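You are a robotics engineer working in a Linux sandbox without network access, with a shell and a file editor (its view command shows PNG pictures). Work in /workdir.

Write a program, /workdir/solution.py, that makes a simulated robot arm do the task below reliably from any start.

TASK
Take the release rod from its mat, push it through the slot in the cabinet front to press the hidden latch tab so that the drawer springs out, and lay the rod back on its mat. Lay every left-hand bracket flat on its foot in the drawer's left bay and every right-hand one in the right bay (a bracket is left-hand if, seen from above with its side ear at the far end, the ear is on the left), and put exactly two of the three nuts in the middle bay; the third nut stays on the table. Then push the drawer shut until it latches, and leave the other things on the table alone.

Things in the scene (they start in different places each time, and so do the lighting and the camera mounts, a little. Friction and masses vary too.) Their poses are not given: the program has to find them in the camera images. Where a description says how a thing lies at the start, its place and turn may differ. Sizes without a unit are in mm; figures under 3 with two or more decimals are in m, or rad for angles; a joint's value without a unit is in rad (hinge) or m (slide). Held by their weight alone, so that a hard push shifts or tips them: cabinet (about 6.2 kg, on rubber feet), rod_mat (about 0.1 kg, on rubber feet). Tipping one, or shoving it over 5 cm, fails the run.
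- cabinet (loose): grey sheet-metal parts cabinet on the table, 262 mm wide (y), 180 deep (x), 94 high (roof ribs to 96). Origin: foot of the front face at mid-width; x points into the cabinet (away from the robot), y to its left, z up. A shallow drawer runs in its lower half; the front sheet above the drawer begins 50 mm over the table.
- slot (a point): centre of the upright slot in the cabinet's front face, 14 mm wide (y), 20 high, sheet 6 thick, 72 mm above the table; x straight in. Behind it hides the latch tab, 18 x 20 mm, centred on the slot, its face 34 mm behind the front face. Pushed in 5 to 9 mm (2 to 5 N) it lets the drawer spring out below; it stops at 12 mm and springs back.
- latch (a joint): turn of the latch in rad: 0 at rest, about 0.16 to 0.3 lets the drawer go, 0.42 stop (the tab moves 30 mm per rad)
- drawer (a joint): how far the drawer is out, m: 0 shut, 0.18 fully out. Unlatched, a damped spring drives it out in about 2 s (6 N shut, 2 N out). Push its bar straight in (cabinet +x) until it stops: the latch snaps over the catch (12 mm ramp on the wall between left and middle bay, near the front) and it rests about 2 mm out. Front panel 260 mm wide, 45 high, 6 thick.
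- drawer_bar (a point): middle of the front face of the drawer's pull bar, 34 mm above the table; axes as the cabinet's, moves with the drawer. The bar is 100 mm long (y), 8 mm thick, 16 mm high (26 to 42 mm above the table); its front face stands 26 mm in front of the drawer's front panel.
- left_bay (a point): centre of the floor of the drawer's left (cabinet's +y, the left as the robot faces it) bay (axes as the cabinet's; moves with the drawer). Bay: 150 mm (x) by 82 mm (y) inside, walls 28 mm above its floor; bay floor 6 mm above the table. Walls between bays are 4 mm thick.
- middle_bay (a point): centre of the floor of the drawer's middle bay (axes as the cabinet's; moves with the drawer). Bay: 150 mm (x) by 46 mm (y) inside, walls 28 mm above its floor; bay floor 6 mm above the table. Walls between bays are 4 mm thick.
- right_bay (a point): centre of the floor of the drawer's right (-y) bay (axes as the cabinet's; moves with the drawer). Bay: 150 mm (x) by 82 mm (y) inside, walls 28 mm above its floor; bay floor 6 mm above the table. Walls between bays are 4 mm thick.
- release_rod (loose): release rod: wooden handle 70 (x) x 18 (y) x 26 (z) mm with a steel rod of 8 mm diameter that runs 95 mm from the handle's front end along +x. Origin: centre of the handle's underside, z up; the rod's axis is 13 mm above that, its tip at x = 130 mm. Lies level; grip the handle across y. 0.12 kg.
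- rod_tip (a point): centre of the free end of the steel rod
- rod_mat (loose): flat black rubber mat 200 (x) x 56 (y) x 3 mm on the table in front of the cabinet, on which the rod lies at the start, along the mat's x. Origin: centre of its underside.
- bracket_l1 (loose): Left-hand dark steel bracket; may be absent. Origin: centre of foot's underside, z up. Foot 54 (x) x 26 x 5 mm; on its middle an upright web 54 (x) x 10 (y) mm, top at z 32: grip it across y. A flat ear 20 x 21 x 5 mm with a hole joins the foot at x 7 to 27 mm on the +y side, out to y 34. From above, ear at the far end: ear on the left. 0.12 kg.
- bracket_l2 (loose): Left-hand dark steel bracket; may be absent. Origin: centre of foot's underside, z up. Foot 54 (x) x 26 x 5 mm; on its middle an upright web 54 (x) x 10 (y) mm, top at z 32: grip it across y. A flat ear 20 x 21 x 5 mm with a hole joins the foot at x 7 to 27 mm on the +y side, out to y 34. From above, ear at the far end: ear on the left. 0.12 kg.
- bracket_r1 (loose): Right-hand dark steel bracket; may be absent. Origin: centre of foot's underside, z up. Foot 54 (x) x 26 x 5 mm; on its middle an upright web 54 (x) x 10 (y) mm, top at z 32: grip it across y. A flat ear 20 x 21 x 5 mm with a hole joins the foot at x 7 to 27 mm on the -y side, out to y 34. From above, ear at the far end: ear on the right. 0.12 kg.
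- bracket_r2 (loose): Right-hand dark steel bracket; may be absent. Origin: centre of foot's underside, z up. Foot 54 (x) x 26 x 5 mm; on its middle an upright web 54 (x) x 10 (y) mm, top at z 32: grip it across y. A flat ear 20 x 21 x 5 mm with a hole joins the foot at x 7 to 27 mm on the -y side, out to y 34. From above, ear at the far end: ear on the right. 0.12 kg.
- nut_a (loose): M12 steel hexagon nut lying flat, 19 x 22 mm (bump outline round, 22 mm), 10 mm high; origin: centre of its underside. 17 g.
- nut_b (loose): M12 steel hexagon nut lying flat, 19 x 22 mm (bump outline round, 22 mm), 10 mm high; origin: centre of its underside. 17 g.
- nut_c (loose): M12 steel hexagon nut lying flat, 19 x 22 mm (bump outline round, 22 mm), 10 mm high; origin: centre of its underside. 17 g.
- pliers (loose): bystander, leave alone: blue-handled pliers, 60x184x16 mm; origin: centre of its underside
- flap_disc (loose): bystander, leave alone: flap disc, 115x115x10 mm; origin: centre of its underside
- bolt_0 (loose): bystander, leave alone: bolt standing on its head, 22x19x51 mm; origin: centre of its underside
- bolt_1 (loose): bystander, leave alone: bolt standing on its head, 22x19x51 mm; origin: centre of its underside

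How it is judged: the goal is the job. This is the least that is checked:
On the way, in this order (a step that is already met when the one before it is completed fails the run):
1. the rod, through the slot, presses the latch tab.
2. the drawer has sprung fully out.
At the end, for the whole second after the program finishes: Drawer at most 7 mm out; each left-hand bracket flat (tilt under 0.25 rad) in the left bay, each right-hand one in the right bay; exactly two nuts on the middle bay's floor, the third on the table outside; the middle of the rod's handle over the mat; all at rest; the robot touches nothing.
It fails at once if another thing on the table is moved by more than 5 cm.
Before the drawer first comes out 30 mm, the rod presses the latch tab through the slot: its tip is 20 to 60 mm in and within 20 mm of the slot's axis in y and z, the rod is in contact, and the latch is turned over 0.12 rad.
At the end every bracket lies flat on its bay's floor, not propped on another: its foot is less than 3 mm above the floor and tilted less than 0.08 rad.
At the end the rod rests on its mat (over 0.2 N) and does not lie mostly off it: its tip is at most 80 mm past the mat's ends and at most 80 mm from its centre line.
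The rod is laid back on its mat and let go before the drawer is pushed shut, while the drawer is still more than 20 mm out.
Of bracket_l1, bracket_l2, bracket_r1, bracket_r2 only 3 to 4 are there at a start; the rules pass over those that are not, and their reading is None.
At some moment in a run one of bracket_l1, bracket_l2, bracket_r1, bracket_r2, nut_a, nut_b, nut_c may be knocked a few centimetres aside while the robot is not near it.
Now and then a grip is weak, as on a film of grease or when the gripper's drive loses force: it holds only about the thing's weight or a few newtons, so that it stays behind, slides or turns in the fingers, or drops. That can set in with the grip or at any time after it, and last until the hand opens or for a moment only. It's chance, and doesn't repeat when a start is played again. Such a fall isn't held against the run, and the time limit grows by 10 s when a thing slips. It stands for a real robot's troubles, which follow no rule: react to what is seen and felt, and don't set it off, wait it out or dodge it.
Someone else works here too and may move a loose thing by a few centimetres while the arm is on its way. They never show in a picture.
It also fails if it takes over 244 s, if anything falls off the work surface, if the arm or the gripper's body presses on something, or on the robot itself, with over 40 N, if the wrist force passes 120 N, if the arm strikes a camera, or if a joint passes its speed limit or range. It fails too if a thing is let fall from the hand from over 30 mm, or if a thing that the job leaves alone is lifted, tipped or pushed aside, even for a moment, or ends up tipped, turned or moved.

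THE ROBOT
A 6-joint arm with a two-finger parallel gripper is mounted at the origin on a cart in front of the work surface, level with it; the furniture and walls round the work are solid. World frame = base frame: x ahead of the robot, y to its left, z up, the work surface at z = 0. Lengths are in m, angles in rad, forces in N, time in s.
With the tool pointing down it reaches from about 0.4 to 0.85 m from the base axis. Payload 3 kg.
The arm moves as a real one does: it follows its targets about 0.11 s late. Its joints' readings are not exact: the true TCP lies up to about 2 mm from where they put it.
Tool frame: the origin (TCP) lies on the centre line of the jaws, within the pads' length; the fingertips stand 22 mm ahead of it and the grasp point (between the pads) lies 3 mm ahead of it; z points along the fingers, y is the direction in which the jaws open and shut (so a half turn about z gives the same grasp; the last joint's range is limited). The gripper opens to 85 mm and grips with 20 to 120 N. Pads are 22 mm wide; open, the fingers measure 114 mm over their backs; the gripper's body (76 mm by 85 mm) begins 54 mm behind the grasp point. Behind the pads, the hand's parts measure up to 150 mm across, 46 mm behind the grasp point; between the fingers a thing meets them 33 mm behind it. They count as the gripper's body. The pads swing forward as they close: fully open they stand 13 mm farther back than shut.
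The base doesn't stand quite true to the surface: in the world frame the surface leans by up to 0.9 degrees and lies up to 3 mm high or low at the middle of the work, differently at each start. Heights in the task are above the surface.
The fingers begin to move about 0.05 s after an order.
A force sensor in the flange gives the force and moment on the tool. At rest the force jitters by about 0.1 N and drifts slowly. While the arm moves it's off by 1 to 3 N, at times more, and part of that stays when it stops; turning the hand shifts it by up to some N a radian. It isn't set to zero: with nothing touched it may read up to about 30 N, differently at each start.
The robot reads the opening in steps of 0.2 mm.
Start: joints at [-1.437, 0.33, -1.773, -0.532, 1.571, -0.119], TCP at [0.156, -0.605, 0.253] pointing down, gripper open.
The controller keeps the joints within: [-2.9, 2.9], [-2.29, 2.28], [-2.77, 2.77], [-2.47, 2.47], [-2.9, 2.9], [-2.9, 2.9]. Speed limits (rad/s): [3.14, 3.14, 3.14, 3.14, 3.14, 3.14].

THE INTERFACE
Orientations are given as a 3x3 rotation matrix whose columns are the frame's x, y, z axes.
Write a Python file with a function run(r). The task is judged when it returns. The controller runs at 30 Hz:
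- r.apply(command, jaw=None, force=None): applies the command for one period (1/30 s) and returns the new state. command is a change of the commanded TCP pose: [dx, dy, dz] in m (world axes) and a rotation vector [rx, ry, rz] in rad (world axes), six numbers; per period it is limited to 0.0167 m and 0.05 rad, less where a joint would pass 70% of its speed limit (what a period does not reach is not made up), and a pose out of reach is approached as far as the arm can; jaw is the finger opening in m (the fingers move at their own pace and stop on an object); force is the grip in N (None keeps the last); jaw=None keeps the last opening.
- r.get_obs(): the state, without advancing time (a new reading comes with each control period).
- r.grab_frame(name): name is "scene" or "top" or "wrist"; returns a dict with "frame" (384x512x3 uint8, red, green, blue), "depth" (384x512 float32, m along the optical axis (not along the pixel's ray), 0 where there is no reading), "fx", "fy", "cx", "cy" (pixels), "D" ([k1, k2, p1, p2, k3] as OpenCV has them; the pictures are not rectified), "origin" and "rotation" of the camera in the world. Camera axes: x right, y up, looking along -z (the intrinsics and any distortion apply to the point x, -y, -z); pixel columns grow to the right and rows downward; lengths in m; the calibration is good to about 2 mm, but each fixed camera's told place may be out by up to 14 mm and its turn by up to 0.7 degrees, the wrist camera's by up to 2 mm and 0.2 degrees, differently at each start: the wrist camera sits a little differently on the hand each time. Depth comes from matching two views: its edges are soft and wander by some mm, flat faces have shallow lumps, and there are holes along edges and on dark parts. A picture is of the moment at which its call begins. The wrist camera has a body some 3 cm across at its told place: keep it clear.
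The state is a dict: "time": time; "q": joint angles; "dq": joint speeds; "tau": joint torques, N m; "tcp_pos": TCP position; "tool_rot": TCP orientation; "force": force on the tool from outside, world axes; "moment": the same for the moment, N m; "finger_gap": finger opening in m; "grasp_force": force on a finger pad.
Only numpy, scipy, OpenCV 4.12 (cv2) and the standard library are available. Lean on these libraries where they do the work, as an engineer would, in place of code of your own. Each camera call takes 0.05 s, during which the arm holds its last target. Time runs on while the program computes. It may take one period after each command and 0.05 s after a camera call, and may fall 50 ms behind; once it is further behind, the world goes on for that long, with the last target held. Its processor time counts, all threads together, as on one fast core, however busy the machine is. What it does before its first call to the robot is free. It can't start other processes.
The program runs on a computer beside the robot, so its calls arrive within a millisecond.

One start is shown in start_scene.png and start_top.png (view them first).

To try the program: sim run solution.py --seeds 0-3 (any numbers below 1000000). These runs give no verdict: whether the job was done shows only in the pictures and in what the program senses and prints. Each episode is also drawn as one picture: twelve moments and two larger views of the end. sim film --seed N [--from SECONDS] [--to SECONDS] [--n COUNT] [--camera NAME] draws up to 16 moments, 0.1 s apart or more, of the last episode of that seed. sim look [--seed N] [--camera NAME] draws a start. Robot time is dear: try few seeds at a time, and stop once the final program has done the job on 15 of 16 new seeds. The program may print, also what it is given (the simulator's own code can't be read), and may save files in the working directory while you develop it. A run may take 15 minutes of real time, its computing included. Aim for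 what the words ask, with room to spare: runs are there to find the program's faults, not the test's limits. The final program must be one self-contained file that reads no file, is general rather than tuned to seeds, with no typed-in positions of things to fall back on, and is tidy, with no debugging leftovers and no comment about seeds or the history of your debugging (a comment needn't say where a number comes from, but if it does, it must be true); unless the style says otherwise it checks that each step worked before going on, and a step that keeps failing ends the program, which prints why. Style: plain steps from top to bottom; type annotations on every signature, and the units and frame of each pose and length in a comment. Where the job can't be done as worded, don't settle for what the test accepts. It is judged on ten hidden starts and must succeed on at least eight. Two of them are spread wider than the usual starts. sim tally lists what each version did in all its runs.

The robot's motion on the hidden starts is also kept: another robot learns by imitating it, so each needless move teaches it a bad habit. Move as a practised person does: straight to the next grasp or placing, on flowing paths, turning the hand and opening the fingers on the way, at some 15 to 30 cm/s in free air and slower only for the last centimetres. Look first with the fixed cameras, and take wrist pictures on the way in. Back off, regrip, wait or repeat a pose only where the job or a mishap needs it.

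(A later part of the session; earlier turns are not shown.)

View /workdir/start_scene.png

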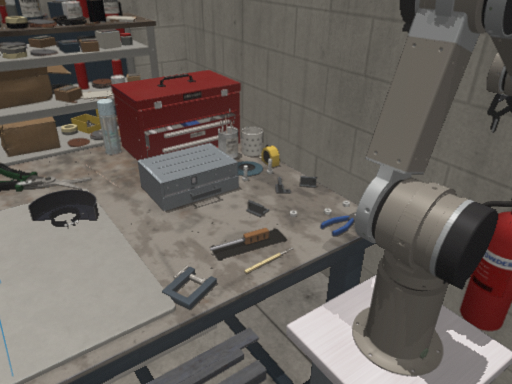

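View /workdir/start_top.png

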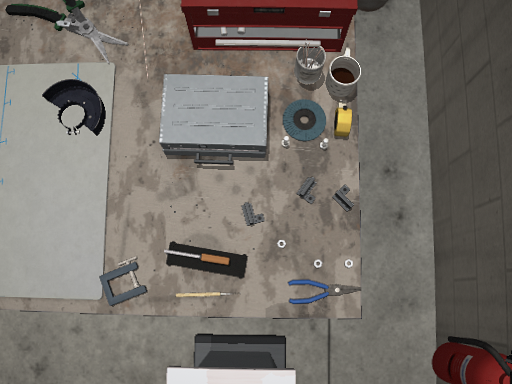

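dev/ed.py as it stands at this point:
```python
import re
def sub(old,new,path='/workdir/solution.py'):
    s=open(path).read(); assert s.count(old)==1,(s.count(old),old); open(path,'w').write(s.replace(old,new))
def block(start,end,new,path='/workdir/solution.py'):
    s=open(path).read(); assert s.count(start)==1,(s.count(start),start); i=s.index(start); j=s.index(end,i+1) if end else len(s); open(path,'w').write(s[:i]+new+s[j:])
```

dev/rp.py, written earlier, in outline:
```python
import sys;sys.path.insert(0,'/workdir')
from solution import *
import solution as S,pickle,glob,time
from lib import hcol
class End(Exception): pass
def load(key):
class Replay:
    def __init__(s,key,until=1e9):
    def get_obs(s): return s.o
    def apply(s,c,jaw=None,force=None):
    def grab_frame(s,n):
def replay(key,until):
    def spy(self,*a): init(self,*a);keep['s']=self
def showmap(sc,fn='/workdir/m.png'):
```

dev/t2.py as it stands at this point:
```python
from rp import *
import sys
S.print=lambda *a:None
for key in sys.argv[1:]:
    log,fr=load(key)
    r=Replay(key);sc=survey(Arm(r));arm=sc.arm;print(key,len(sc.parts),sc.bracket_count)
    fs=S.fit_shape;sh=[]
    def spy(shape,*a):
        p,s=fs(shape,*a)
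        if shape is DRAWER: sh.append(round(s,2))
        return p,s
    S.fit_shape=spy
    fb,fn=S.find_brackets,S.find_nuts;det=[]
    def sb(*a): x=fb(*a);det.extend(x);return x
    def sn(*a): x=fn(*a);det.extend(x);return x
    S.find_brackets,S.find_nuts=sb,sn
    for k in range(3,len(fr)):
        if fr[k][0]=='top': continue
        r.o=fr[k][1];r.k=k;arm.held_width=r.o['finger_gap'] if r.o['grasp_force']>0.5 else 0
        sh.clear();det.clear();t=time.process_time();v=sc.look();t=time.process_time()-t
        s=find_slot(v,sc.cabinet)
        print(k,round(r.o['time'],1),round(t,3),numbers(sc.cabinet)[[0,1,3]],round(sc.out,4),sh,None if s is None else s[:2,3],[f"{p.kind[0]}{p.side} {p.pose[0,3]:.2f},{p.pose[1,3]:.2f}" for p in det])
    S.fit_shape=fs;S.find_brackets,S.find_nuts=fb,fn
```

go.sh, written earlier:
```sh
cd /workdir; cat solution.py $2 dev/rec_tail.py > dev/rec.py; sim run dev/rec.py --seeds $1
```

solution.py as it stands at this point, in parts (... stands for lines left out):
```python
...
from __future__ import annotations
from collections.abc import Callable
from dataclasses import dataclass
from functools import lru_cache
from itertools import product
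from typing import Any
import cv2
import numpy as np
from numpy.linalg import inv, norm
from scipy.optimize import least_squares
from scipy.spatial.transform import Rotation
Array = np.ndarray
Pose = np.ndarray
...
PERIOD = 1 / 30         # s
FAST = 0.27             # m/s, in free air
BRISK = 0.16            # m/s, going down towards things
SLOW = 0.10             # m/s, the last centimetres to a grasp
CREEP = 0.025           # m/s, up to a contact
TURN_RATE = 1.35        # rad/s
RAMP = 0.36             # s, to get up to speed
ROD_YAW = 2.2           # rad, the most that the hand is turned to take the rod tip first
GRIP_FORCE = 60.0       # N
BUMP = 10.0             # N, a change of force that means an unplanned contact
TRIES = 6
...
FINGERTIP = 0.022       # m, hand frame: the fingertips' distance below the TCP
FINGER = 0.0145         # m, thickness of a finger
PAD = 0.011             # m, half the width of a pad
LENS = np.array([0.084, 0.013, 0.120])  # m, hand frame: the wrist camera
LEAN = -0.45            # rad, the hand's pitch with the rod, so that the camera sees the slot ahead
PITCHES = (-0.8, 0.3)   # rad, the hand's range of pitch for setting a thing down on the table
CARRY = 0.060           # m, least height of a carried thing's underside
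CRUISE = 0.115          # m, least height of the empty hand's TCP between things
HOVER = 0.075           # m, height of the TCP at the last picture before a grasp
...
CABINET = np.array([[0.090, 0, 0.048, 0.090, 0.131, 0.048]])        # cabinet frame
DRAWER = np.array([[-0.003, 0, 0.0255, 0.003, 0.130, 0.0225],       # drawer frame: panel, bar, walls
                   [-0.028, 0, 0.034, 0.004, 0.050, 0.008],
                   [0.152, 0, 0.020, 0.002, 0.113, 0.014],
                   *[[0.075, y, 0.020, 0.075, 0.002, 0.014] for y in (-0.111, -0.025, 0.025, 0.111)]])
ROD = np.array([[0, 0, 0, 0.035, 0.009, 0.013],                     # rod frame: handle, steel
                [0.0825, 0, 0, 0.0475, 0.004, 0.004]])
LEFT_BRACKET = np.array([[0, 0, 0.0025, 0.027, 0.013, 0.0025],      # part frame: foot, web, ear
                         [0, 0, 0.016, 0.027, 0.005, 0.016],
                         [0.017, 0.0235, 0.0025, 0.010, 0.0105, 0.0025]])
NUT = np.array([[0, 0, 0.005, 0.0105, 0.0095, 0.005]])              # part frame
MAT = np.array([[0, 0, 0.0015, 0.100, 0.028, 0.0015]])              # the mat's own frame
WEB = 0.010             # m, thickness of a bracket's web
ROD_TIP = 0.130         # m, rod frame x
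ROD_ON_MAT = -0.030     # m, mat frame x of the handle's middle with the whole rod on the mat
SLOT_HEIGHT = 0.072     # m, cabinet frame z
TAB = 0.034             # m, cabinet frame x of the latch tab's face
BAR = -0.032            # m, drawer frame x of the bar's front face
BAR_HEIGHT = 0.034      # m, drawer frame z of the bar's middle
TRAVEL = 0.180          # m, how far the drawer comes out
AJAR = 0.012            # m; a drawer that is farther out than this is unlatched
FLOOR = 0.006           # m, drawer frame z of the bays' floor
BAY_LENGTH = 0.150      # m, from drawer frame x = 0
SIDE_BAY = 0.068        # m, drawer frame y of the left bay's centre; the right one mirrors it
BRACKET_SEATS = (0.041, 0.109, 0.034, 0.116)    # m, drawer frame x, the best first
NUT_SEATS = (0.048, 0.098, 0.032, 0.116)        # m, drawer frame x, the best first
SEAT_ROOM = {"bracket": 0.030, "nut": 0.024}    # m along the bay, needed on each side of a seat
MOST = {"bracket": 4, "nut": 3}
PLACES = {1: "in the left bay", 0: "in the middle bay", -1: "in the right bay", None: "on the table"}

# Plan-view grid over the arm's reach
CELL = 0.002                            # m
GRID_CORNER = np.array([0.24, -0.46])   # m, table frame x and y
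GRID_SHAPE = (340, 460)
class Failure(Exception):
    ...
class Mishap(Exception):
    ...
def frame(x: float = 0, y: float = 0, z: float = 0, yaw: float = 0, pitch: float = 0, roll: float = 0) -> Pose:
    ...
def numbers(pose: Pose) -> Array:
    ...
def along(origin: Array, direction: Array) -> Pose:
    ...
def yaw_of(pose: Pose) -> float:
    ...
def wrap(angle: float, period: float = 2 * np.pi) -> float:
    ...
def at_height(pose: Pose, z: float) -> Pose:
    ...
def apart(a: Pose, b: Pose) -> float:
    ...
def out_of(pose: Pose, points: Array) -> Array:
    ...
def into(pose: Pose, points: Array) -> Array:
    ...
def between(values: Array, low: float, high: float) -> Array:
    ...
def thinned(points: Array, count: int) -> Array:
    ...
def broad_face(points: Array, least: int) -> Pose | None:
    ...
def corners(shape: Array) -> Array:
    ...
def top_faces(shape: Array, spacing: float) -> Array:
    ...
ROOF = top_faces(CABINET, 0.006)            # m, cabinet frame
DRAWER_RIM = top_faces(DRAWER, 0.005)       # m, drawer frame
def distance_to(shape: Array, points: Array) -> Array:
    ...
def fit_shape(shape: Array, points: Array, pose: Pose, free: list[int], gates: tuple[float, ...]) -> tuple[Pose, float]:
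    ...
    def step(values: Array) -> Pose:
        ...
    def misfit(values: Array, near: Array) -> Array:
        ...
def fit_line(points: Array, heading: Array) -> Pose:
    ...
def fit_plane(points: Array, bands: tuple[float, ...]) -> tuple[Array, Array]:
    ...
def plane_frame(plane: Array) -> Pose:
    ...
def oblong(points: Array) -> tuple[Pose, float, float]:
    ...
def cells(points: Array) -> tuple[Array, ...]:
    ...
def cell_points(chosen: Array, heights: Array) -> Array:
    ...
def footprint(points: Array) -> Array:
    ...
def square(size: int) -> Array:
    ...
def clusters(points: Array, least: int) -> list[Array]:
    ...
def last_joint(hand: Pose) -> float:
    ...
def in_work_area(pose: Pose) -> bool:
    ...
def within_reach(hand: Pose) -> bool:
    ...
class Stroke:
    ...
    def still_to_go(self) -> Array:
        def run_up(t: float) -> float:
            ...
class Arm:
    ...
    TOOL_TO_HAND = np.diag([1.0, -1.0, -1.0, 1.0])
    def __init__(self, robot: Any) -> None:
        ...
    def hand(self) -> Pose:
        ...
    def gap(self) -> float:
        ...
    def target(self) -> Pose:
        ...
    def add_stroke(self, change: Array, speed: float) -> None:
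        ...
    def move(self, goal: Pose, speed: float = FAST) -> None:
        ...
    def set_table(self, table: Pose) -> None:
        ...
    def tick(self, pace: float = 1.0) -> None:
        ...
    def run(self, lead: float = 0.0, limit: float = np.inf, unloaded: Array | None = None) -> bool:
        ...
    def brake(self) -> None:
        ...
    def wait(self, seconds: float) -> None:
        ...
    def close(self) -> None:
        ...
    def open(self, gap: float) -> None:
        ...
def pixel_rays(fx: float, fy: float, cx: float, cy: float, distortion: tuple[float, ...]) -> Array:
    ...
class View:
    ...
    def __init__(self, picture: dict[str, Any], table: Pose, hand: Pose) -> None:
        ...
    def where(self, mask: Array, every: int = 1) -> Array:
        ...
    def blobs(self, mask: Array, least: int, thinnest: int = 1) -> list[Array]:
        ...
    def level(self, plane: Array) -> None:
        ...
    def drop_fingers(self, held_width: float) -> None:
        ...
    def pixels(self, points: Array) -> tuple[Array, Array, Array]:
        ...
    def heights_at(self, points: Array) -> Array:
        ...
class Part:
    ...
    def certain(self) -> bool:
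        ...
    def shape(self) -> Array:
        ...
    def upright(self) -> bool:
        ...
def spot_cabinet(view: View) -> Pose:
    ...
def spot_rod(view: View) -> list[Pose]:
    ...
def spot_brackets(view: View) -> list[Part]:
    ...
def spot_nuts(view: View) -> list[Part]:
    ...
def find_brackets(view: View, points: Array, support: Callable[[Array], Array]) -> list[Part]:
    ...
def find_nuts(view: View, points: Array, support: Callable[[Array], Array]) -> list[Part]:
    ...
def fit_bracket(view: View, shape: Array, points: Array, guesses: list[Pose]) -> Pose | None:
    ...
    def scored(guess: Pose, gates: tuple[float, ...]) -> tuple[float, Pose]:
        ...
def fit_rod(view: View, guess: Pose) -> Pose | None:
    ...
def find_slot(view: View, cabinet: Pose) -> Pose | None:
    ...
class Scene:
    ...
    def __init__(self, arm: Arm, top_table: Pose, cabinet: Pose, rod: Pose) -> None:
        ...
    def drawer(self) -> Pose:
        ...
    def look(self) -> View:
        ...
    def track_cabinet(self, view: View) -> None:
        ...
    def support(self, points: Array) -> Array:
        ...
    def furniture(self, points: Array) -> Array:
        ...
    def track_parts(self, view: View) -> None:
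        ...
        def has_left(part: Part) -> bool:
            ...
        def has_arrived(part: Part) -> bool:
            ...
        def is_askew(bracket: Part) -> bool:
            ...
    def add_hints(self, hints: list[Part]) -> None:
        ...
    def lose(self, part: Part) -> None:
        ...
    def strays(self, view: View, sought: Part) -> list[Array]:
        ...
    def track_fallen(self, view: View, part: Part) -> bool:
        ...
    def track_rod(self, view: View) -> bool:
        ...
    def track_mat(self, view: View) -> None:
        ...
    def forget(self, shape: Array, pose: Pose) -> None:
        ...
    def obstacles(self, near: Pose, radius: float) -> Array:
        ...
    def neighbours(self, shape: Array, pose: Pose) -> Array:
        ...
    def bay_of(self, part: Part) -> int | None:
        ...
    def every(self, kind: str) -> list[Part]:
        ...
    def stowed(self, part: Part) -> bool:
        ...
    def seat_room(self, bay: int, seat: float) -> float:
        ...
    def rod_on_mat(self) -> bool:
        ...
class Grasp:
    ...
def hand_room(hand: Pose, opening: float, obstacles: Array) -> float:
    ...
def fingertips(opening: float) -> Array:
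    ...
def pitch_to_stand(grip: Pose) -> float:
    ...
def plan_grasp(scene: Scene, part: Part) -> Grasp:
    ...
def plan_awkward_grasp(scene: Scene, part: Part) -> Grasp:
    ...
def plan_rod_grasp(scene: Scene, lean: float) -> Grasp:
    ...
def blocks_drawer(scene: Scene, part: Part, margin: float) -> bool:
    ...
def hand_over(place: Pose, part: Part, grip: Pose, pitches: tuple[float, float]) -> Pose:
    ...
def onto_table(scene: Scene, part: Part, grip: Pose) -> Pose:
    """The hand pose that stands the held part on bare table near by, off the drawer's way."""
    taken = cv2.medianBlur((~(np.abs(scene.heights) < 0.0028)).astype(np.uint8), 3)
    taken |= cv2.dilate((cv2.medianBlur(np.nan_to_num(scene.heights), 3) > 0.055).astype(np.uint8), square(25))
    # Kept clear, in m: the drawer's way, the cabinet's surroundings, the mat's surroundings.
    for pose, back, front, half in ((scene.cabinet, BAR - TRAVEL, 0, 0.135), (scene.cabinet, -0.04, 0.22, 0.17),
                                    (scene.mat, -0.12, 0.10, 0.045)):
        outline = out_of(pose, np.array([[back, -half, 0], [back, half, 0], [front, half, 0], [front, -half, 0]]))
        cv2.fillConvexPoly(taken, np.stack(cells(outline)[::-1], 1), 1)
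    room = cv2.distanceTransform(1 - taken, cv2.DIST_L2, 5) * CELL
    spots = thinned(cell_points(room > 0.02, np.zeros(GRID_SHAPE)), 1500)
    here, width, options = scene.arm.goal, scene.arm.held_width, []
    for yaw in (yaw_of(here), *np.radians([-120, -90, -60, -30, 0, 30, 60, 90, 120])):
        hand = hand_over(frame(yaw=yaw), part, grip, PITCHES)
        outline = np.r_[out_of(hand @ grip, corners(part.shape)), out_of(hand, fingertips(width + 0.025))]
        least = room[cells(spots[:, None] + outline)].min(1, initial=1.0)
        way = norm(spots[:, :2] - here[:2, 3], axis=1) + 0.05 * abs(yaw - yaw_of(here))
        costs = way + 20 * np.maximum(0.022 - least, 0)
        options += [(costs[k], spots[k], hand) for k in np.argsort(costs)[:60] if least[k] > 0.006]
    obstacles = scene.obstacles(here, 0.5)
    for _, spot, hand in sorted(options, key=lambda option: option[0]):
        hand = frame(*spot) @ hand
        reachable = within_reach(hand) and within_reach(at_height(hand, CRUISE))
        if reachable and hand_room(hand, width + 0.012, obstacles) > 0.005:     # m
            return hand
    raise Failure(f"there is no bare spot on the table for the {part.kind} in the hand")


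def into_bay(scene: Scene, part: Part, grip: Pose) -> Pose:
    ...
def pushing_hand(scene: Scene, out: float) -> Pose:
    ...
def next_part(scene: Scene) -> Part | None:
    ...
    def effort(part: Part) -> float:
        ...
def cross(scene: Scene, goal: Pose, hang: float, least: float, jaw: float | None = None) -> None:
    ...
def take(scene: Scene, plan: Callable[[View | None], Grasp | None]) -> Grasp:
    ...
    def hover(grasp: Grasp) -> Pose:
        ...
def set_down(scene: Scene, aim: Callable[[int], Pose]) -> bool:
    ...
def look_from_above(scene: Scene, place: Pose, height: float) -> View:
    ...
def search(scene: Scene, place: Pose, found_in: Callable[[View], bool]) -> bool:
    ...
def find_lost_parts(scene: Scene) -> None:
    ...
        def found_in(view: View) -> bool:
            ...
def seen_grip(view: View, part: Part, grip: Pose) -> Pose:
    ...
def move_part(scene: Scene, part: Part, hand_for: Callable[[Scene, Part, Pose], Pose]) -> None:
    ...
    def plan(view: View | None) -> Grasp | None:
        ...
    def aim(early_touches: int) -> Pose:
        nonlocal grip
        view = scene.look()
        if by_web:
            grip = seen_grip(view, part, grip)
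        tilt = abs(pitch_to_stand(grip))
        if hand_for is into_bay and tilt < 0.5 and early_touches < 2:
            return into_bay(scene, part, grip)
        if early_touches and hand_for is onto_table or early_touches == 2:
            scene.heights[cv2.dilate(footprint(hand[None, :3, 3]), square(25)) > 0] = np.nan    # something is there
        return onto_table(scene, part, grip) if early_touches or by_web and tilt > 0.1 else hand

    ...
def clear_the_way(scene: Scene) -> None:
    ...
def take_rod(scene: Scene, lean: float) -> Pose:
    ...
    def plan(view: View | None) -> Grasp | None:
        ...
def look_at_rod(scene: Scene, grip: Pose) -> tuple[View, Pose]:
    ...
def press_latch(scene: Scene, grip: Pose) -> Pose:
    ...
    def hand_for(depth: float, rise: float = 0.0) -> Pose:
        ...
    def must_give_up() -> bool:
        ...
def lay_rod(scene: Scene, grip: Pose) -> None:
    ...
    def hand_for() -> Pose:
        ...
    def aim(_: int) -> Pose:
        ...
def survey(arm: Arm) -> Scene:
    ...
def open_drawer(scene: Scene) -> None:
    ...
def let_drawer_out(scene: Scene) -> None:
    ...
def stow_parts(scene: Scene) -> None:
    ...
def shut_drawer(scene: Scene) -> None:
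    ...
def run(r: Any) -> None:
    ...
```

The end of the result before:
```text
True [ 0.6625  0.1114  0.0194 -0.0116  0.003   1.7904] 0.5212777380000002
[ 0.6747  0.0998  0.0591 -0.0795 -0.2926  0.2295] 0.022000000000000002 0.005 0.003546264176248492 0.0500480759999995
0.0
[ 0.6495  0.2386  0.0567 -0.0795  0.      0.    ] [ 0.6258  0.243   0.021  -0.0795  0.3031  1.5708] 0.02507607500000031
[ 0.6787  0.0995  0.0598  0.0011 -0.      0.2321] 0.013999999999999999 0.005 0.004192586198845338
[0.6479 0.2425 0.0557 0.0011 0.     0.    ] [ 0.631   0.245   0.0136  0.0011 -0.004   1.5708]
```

```bash
cd /workdir/dev && cat > e17.py <<'E'
from ed import *
sub('''        if early_touches and hand_for is onto_table or early_touches == 2:
            scene.heights[cv2.dilate(footprint(hand[None, :3, 3]), square(25)) > 0] = np.nan    # something is there
''','')
sub('''    # Kept clear, in m: the drawer's way''','''    for other in scene.parts:
        taken |= cv2.dilate(footprint(out_of(other.pose, top_faces(other.shape, 0.004))), square(3))
    # Kept clear, in m: the drawer's way''')
sub("NUT_SEATS = (0.048, 0.098, 0.032, 0.116) ","NUT_SEATS = (0.048, 0.098, 0.034, 0.110) ")
E
python3 e17.py; bash go.sh 106
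```

```text
seed 106: ran (50.85 s, 0.42 s of it while the program computed)
  peaks (forces smoothed over 0.04 s; joint_speed as a share of its limit): {'wrist_N': 30.35, 'joint_speed': 0.55}; upsets: ['bracket_l2 knocked at 39.2 s']
  printed:
    [2.1] found 4 brackets and 3 nuts
    [2.1] survey [('b', 1, True, 0.542, -0.284), ('n', 0, True, 0.418, -0.276), ('n', 0, True, 0.545, -0.201), ('b', 1, True, 0.492, -0.144), ('n', 0, True, 0.502, -0.06), ('b', 0, False, 0.657, -0.181), ('b', 0, False, 0.651, -0.266)] [ 0.7237  0.0493 -0.0152] [ 0.4211 -0.0095  1.4014]
    [11.6] the drawer is open and the rod is back on its mat
    [17.1] set a nut down in the middle bay
    [22.5] set a nut down in the middle bay
    [27.8] set a bracket down in the left bay
    [32.8] set a bracket down in the right bay
    [38.0] set a bracket down in the right bay
    [44.4] set a bracket down in the left bay
    [45.5] 4 brackets and 2 nuts are seen flat in their bays
    [45.5] check [('n', 0, -0.121, -0.331, 0.0, -0.414), ('n', 0, 0.048, 0.003, 0.006, 0.505), ('n', 0, 0.098, -0.001, 0.006, 0.499), ('b', 1, 0.098, 0.076, 0.006, -0.095), ('b', -1, 0.04, -0.073, 0.006, 3.136), ('b', -1, 0.11, -0.071, 0.006, -3.07), ('b', 1, 0.036, 0.062, 0.006, 0.023)]
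    [49.1] the drawer has latched, 2 mm out
    [49.1] done
    record 57139
seed 106 drawn, picture: /workdir/pics/film_32_106.png
1 run
```

```bash
cd /workdir/dev && cat > stress3.py <<'E'


# ---- development fault injection: the first bracket of each bay ends mid-bay; the program is blind to it for a while
_st = dict(done=set(), blind={}, cur=None)
_into = into_bay
def into_bay(scene, part, grip):
    hand = _into(scene, part, grip)
    if part.kind == 'bracket' and part.side not in _st['done']:
        hand[:3, 3] += 0.034 * scene.cabinet[:3, 0]
    return hand
_mp = move_part
def move_part(scene, part, hand_for):
    first = part.kind == 'bracket' and hand_for is into_bay and part.side not in _st['done']
    _st['cur'] = part
    _mp(scene, part, hand_for)
    if first:
        _st['done'].add(part.side); part.pose[:3, 3] -= 0.034 * scene.cabinet[:3, 0]; _st['blind'][part.side] = (part, part.pose.copy())
_tp = Scene.track_parts
def _blind(self, view):
    _tp(self, view)
    for side, (part, pose) in list(_st['blind'].items()):
        second = self.arm.held_width and _st['cur'].side == side
        if second and (side == -1 or _st.get('touched')):
            del _st['blind'][side]; print('INJECT sight back', side); continue
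        self.parts = [p for p in self.parts if p is part or self.bay_of(p) != side]
        self.lost = [p for p in self.lost if p is not part]
        part.pose = pose.copy()
        if part not in self.parts: self.parts.append(part)
Scene.track_parts = _blind
_arun = Arm.run
def _spyrun(self, lead=0.0, limit=np.inf, unloaded=None):
    ok = _arun(self, lead, limit, unloaded)
    if not ok and 0.005 < self.held_width < 0.011: _st['touched'] = True
    return ok
Arm.run = _spyrun
E
bash go.sh 101 dev/stress3.py; sim tally | tail -2
```

```text
seed 101: ran (84.23 s, 0.64 s of it while the program computed)
  peaks (forces smoothed over 0.04 s; joint_speed as a share of its limit): {'wrist_N': 44.14, 'joint_speed': 0.53}; upsets: ['bracket_l2 knocked at 26.4 s']
  printed:
    [2.2] found 4 brackets and 3 nuts
    [2.2] survey [('b', -1, True, 0.505, -0.255), ('n', 0, True, 0.412, -0.276), ('n', 0, True, 0.411, -0.19), ('b', 1, True, 0.557, -0.162), ('n', 0, True, 0.511, -0.1), ('b', -1, True, 0.647, -0.276), ('b', 1, True, 0.581, -0.036)] [0.7192 0.0784 0.0225] [0.4134 0.0651 1.5538]
    [6.3] moved a bracket out of the drawer's way
    [16.2] the drawer is open and the rod is back on its mat
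    [21.0] set a nut down in the middle bay
    [26.9] set a nut down in the middle bay
    [31.9] set a bracket down in the left bay
    [37.3] the load touched too early; looking again
    [38.1] INJECT sight back 1
    [39.1] the load touched too early; looking again
    [42.4] set a bracket down on the table
    [47.8] set a bracket down on the table
    [52.1] set a bracket down in the left bay
    [57.4] set a bracket down in the left bay
    [63.3] set a bracket down in the right bay
    [67.4] INJECT sight back -1
    [69.4] set a bracket down on the table
    [73.2] set a bracket down in the right bay
    [77.5] set a bracket down in the right bay
    [78.8] 4 brackets and 2 nuts are seen flat in their bays
    [78.8] check [('n', 0, -0.134, -0.345, 0.0, 0.109), ('n', 0, 0.045, -0.002, 0.006, -0.439), ('n', 0, 0.095, -0.001, 0.006, 0.451), ('b', 1, 0.041, 0.073, 0.006, -3.125), ('b', 1, 0.11, 0.06, 0.006, -0.004), ('b', -1, 0.041, -0.073, 0.006, -3.132), ('b', -1, 0.11, -0.073, 0.006, -3.142)]
    [82.3] the drawer has latched, 2 mm out
    [82.3] done
    record 99244
seed 101 drawn, picture: /workdir/pics/film_33_101.png
1 run
version 14, dev/rec.py: 1 runs, on seeds 101; peak wrist force 44 N, highest fall 0 mm, largest shift of a thing to be left alone 0 mm
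The program as it stands hasn't run.
```

```bash
cd /workdir/dev && python3 - <<'E'
from rp import *
log,fr=load('99244')
ks=[k for k,(n,o,f) in enumerate(fr) if 35.5<o['time']<47.5];print(ks)
sheet('99244',ks[:10],cols=2)
E
python3 t2.py 99244 | awk '$2>35 && $2<48' | cut -c1-170
```

View /workdir/m.png

```text
[24, 25, 26, 27, 28, 29, 30, 31]
24 36.5 0.029 [0.7221 0.0748 0.0171] 0.1801 [0.86] None ['b1 0.62,0.14', 'n0 0.64,0.07']
25 36.7 0.025 [0.7218 0.0749 0.0161] 0.1801 [0.9] None ['b1 0.62,0.15']
26 38.1 0.023 [0.7218 0.0744 0.015 ] 0.1801 [0.9] None ['n0 0.59,0.07', 'n0 0.64,0.07']
27 40.0 0.026 [0.722  0.0742 0.0135] 0.1801 [0.92] None ['n0 0.59,0.07', 'n0 0.64,0.07']
28 42.8 0.017 [0.7257 0.0743 0.0135] 0.1801 [] None ['b1 0.58,-0.12']
29 43.2 0.014 [0.7255 0.0743 0.0135] 0.1801 [] None ['b1 0.58,-0.12']
30 45.3 0.027 [0.7221 0.0745 0.012 ] 0.1801 [0.84] None ['b1 0.62,0.15', 'n0 0.59,0.07']
31 45.5 0.022 [0.7221 0.0747 0.0139] 0.1801 [0.89] None ['b1 0.62,0.15']
```

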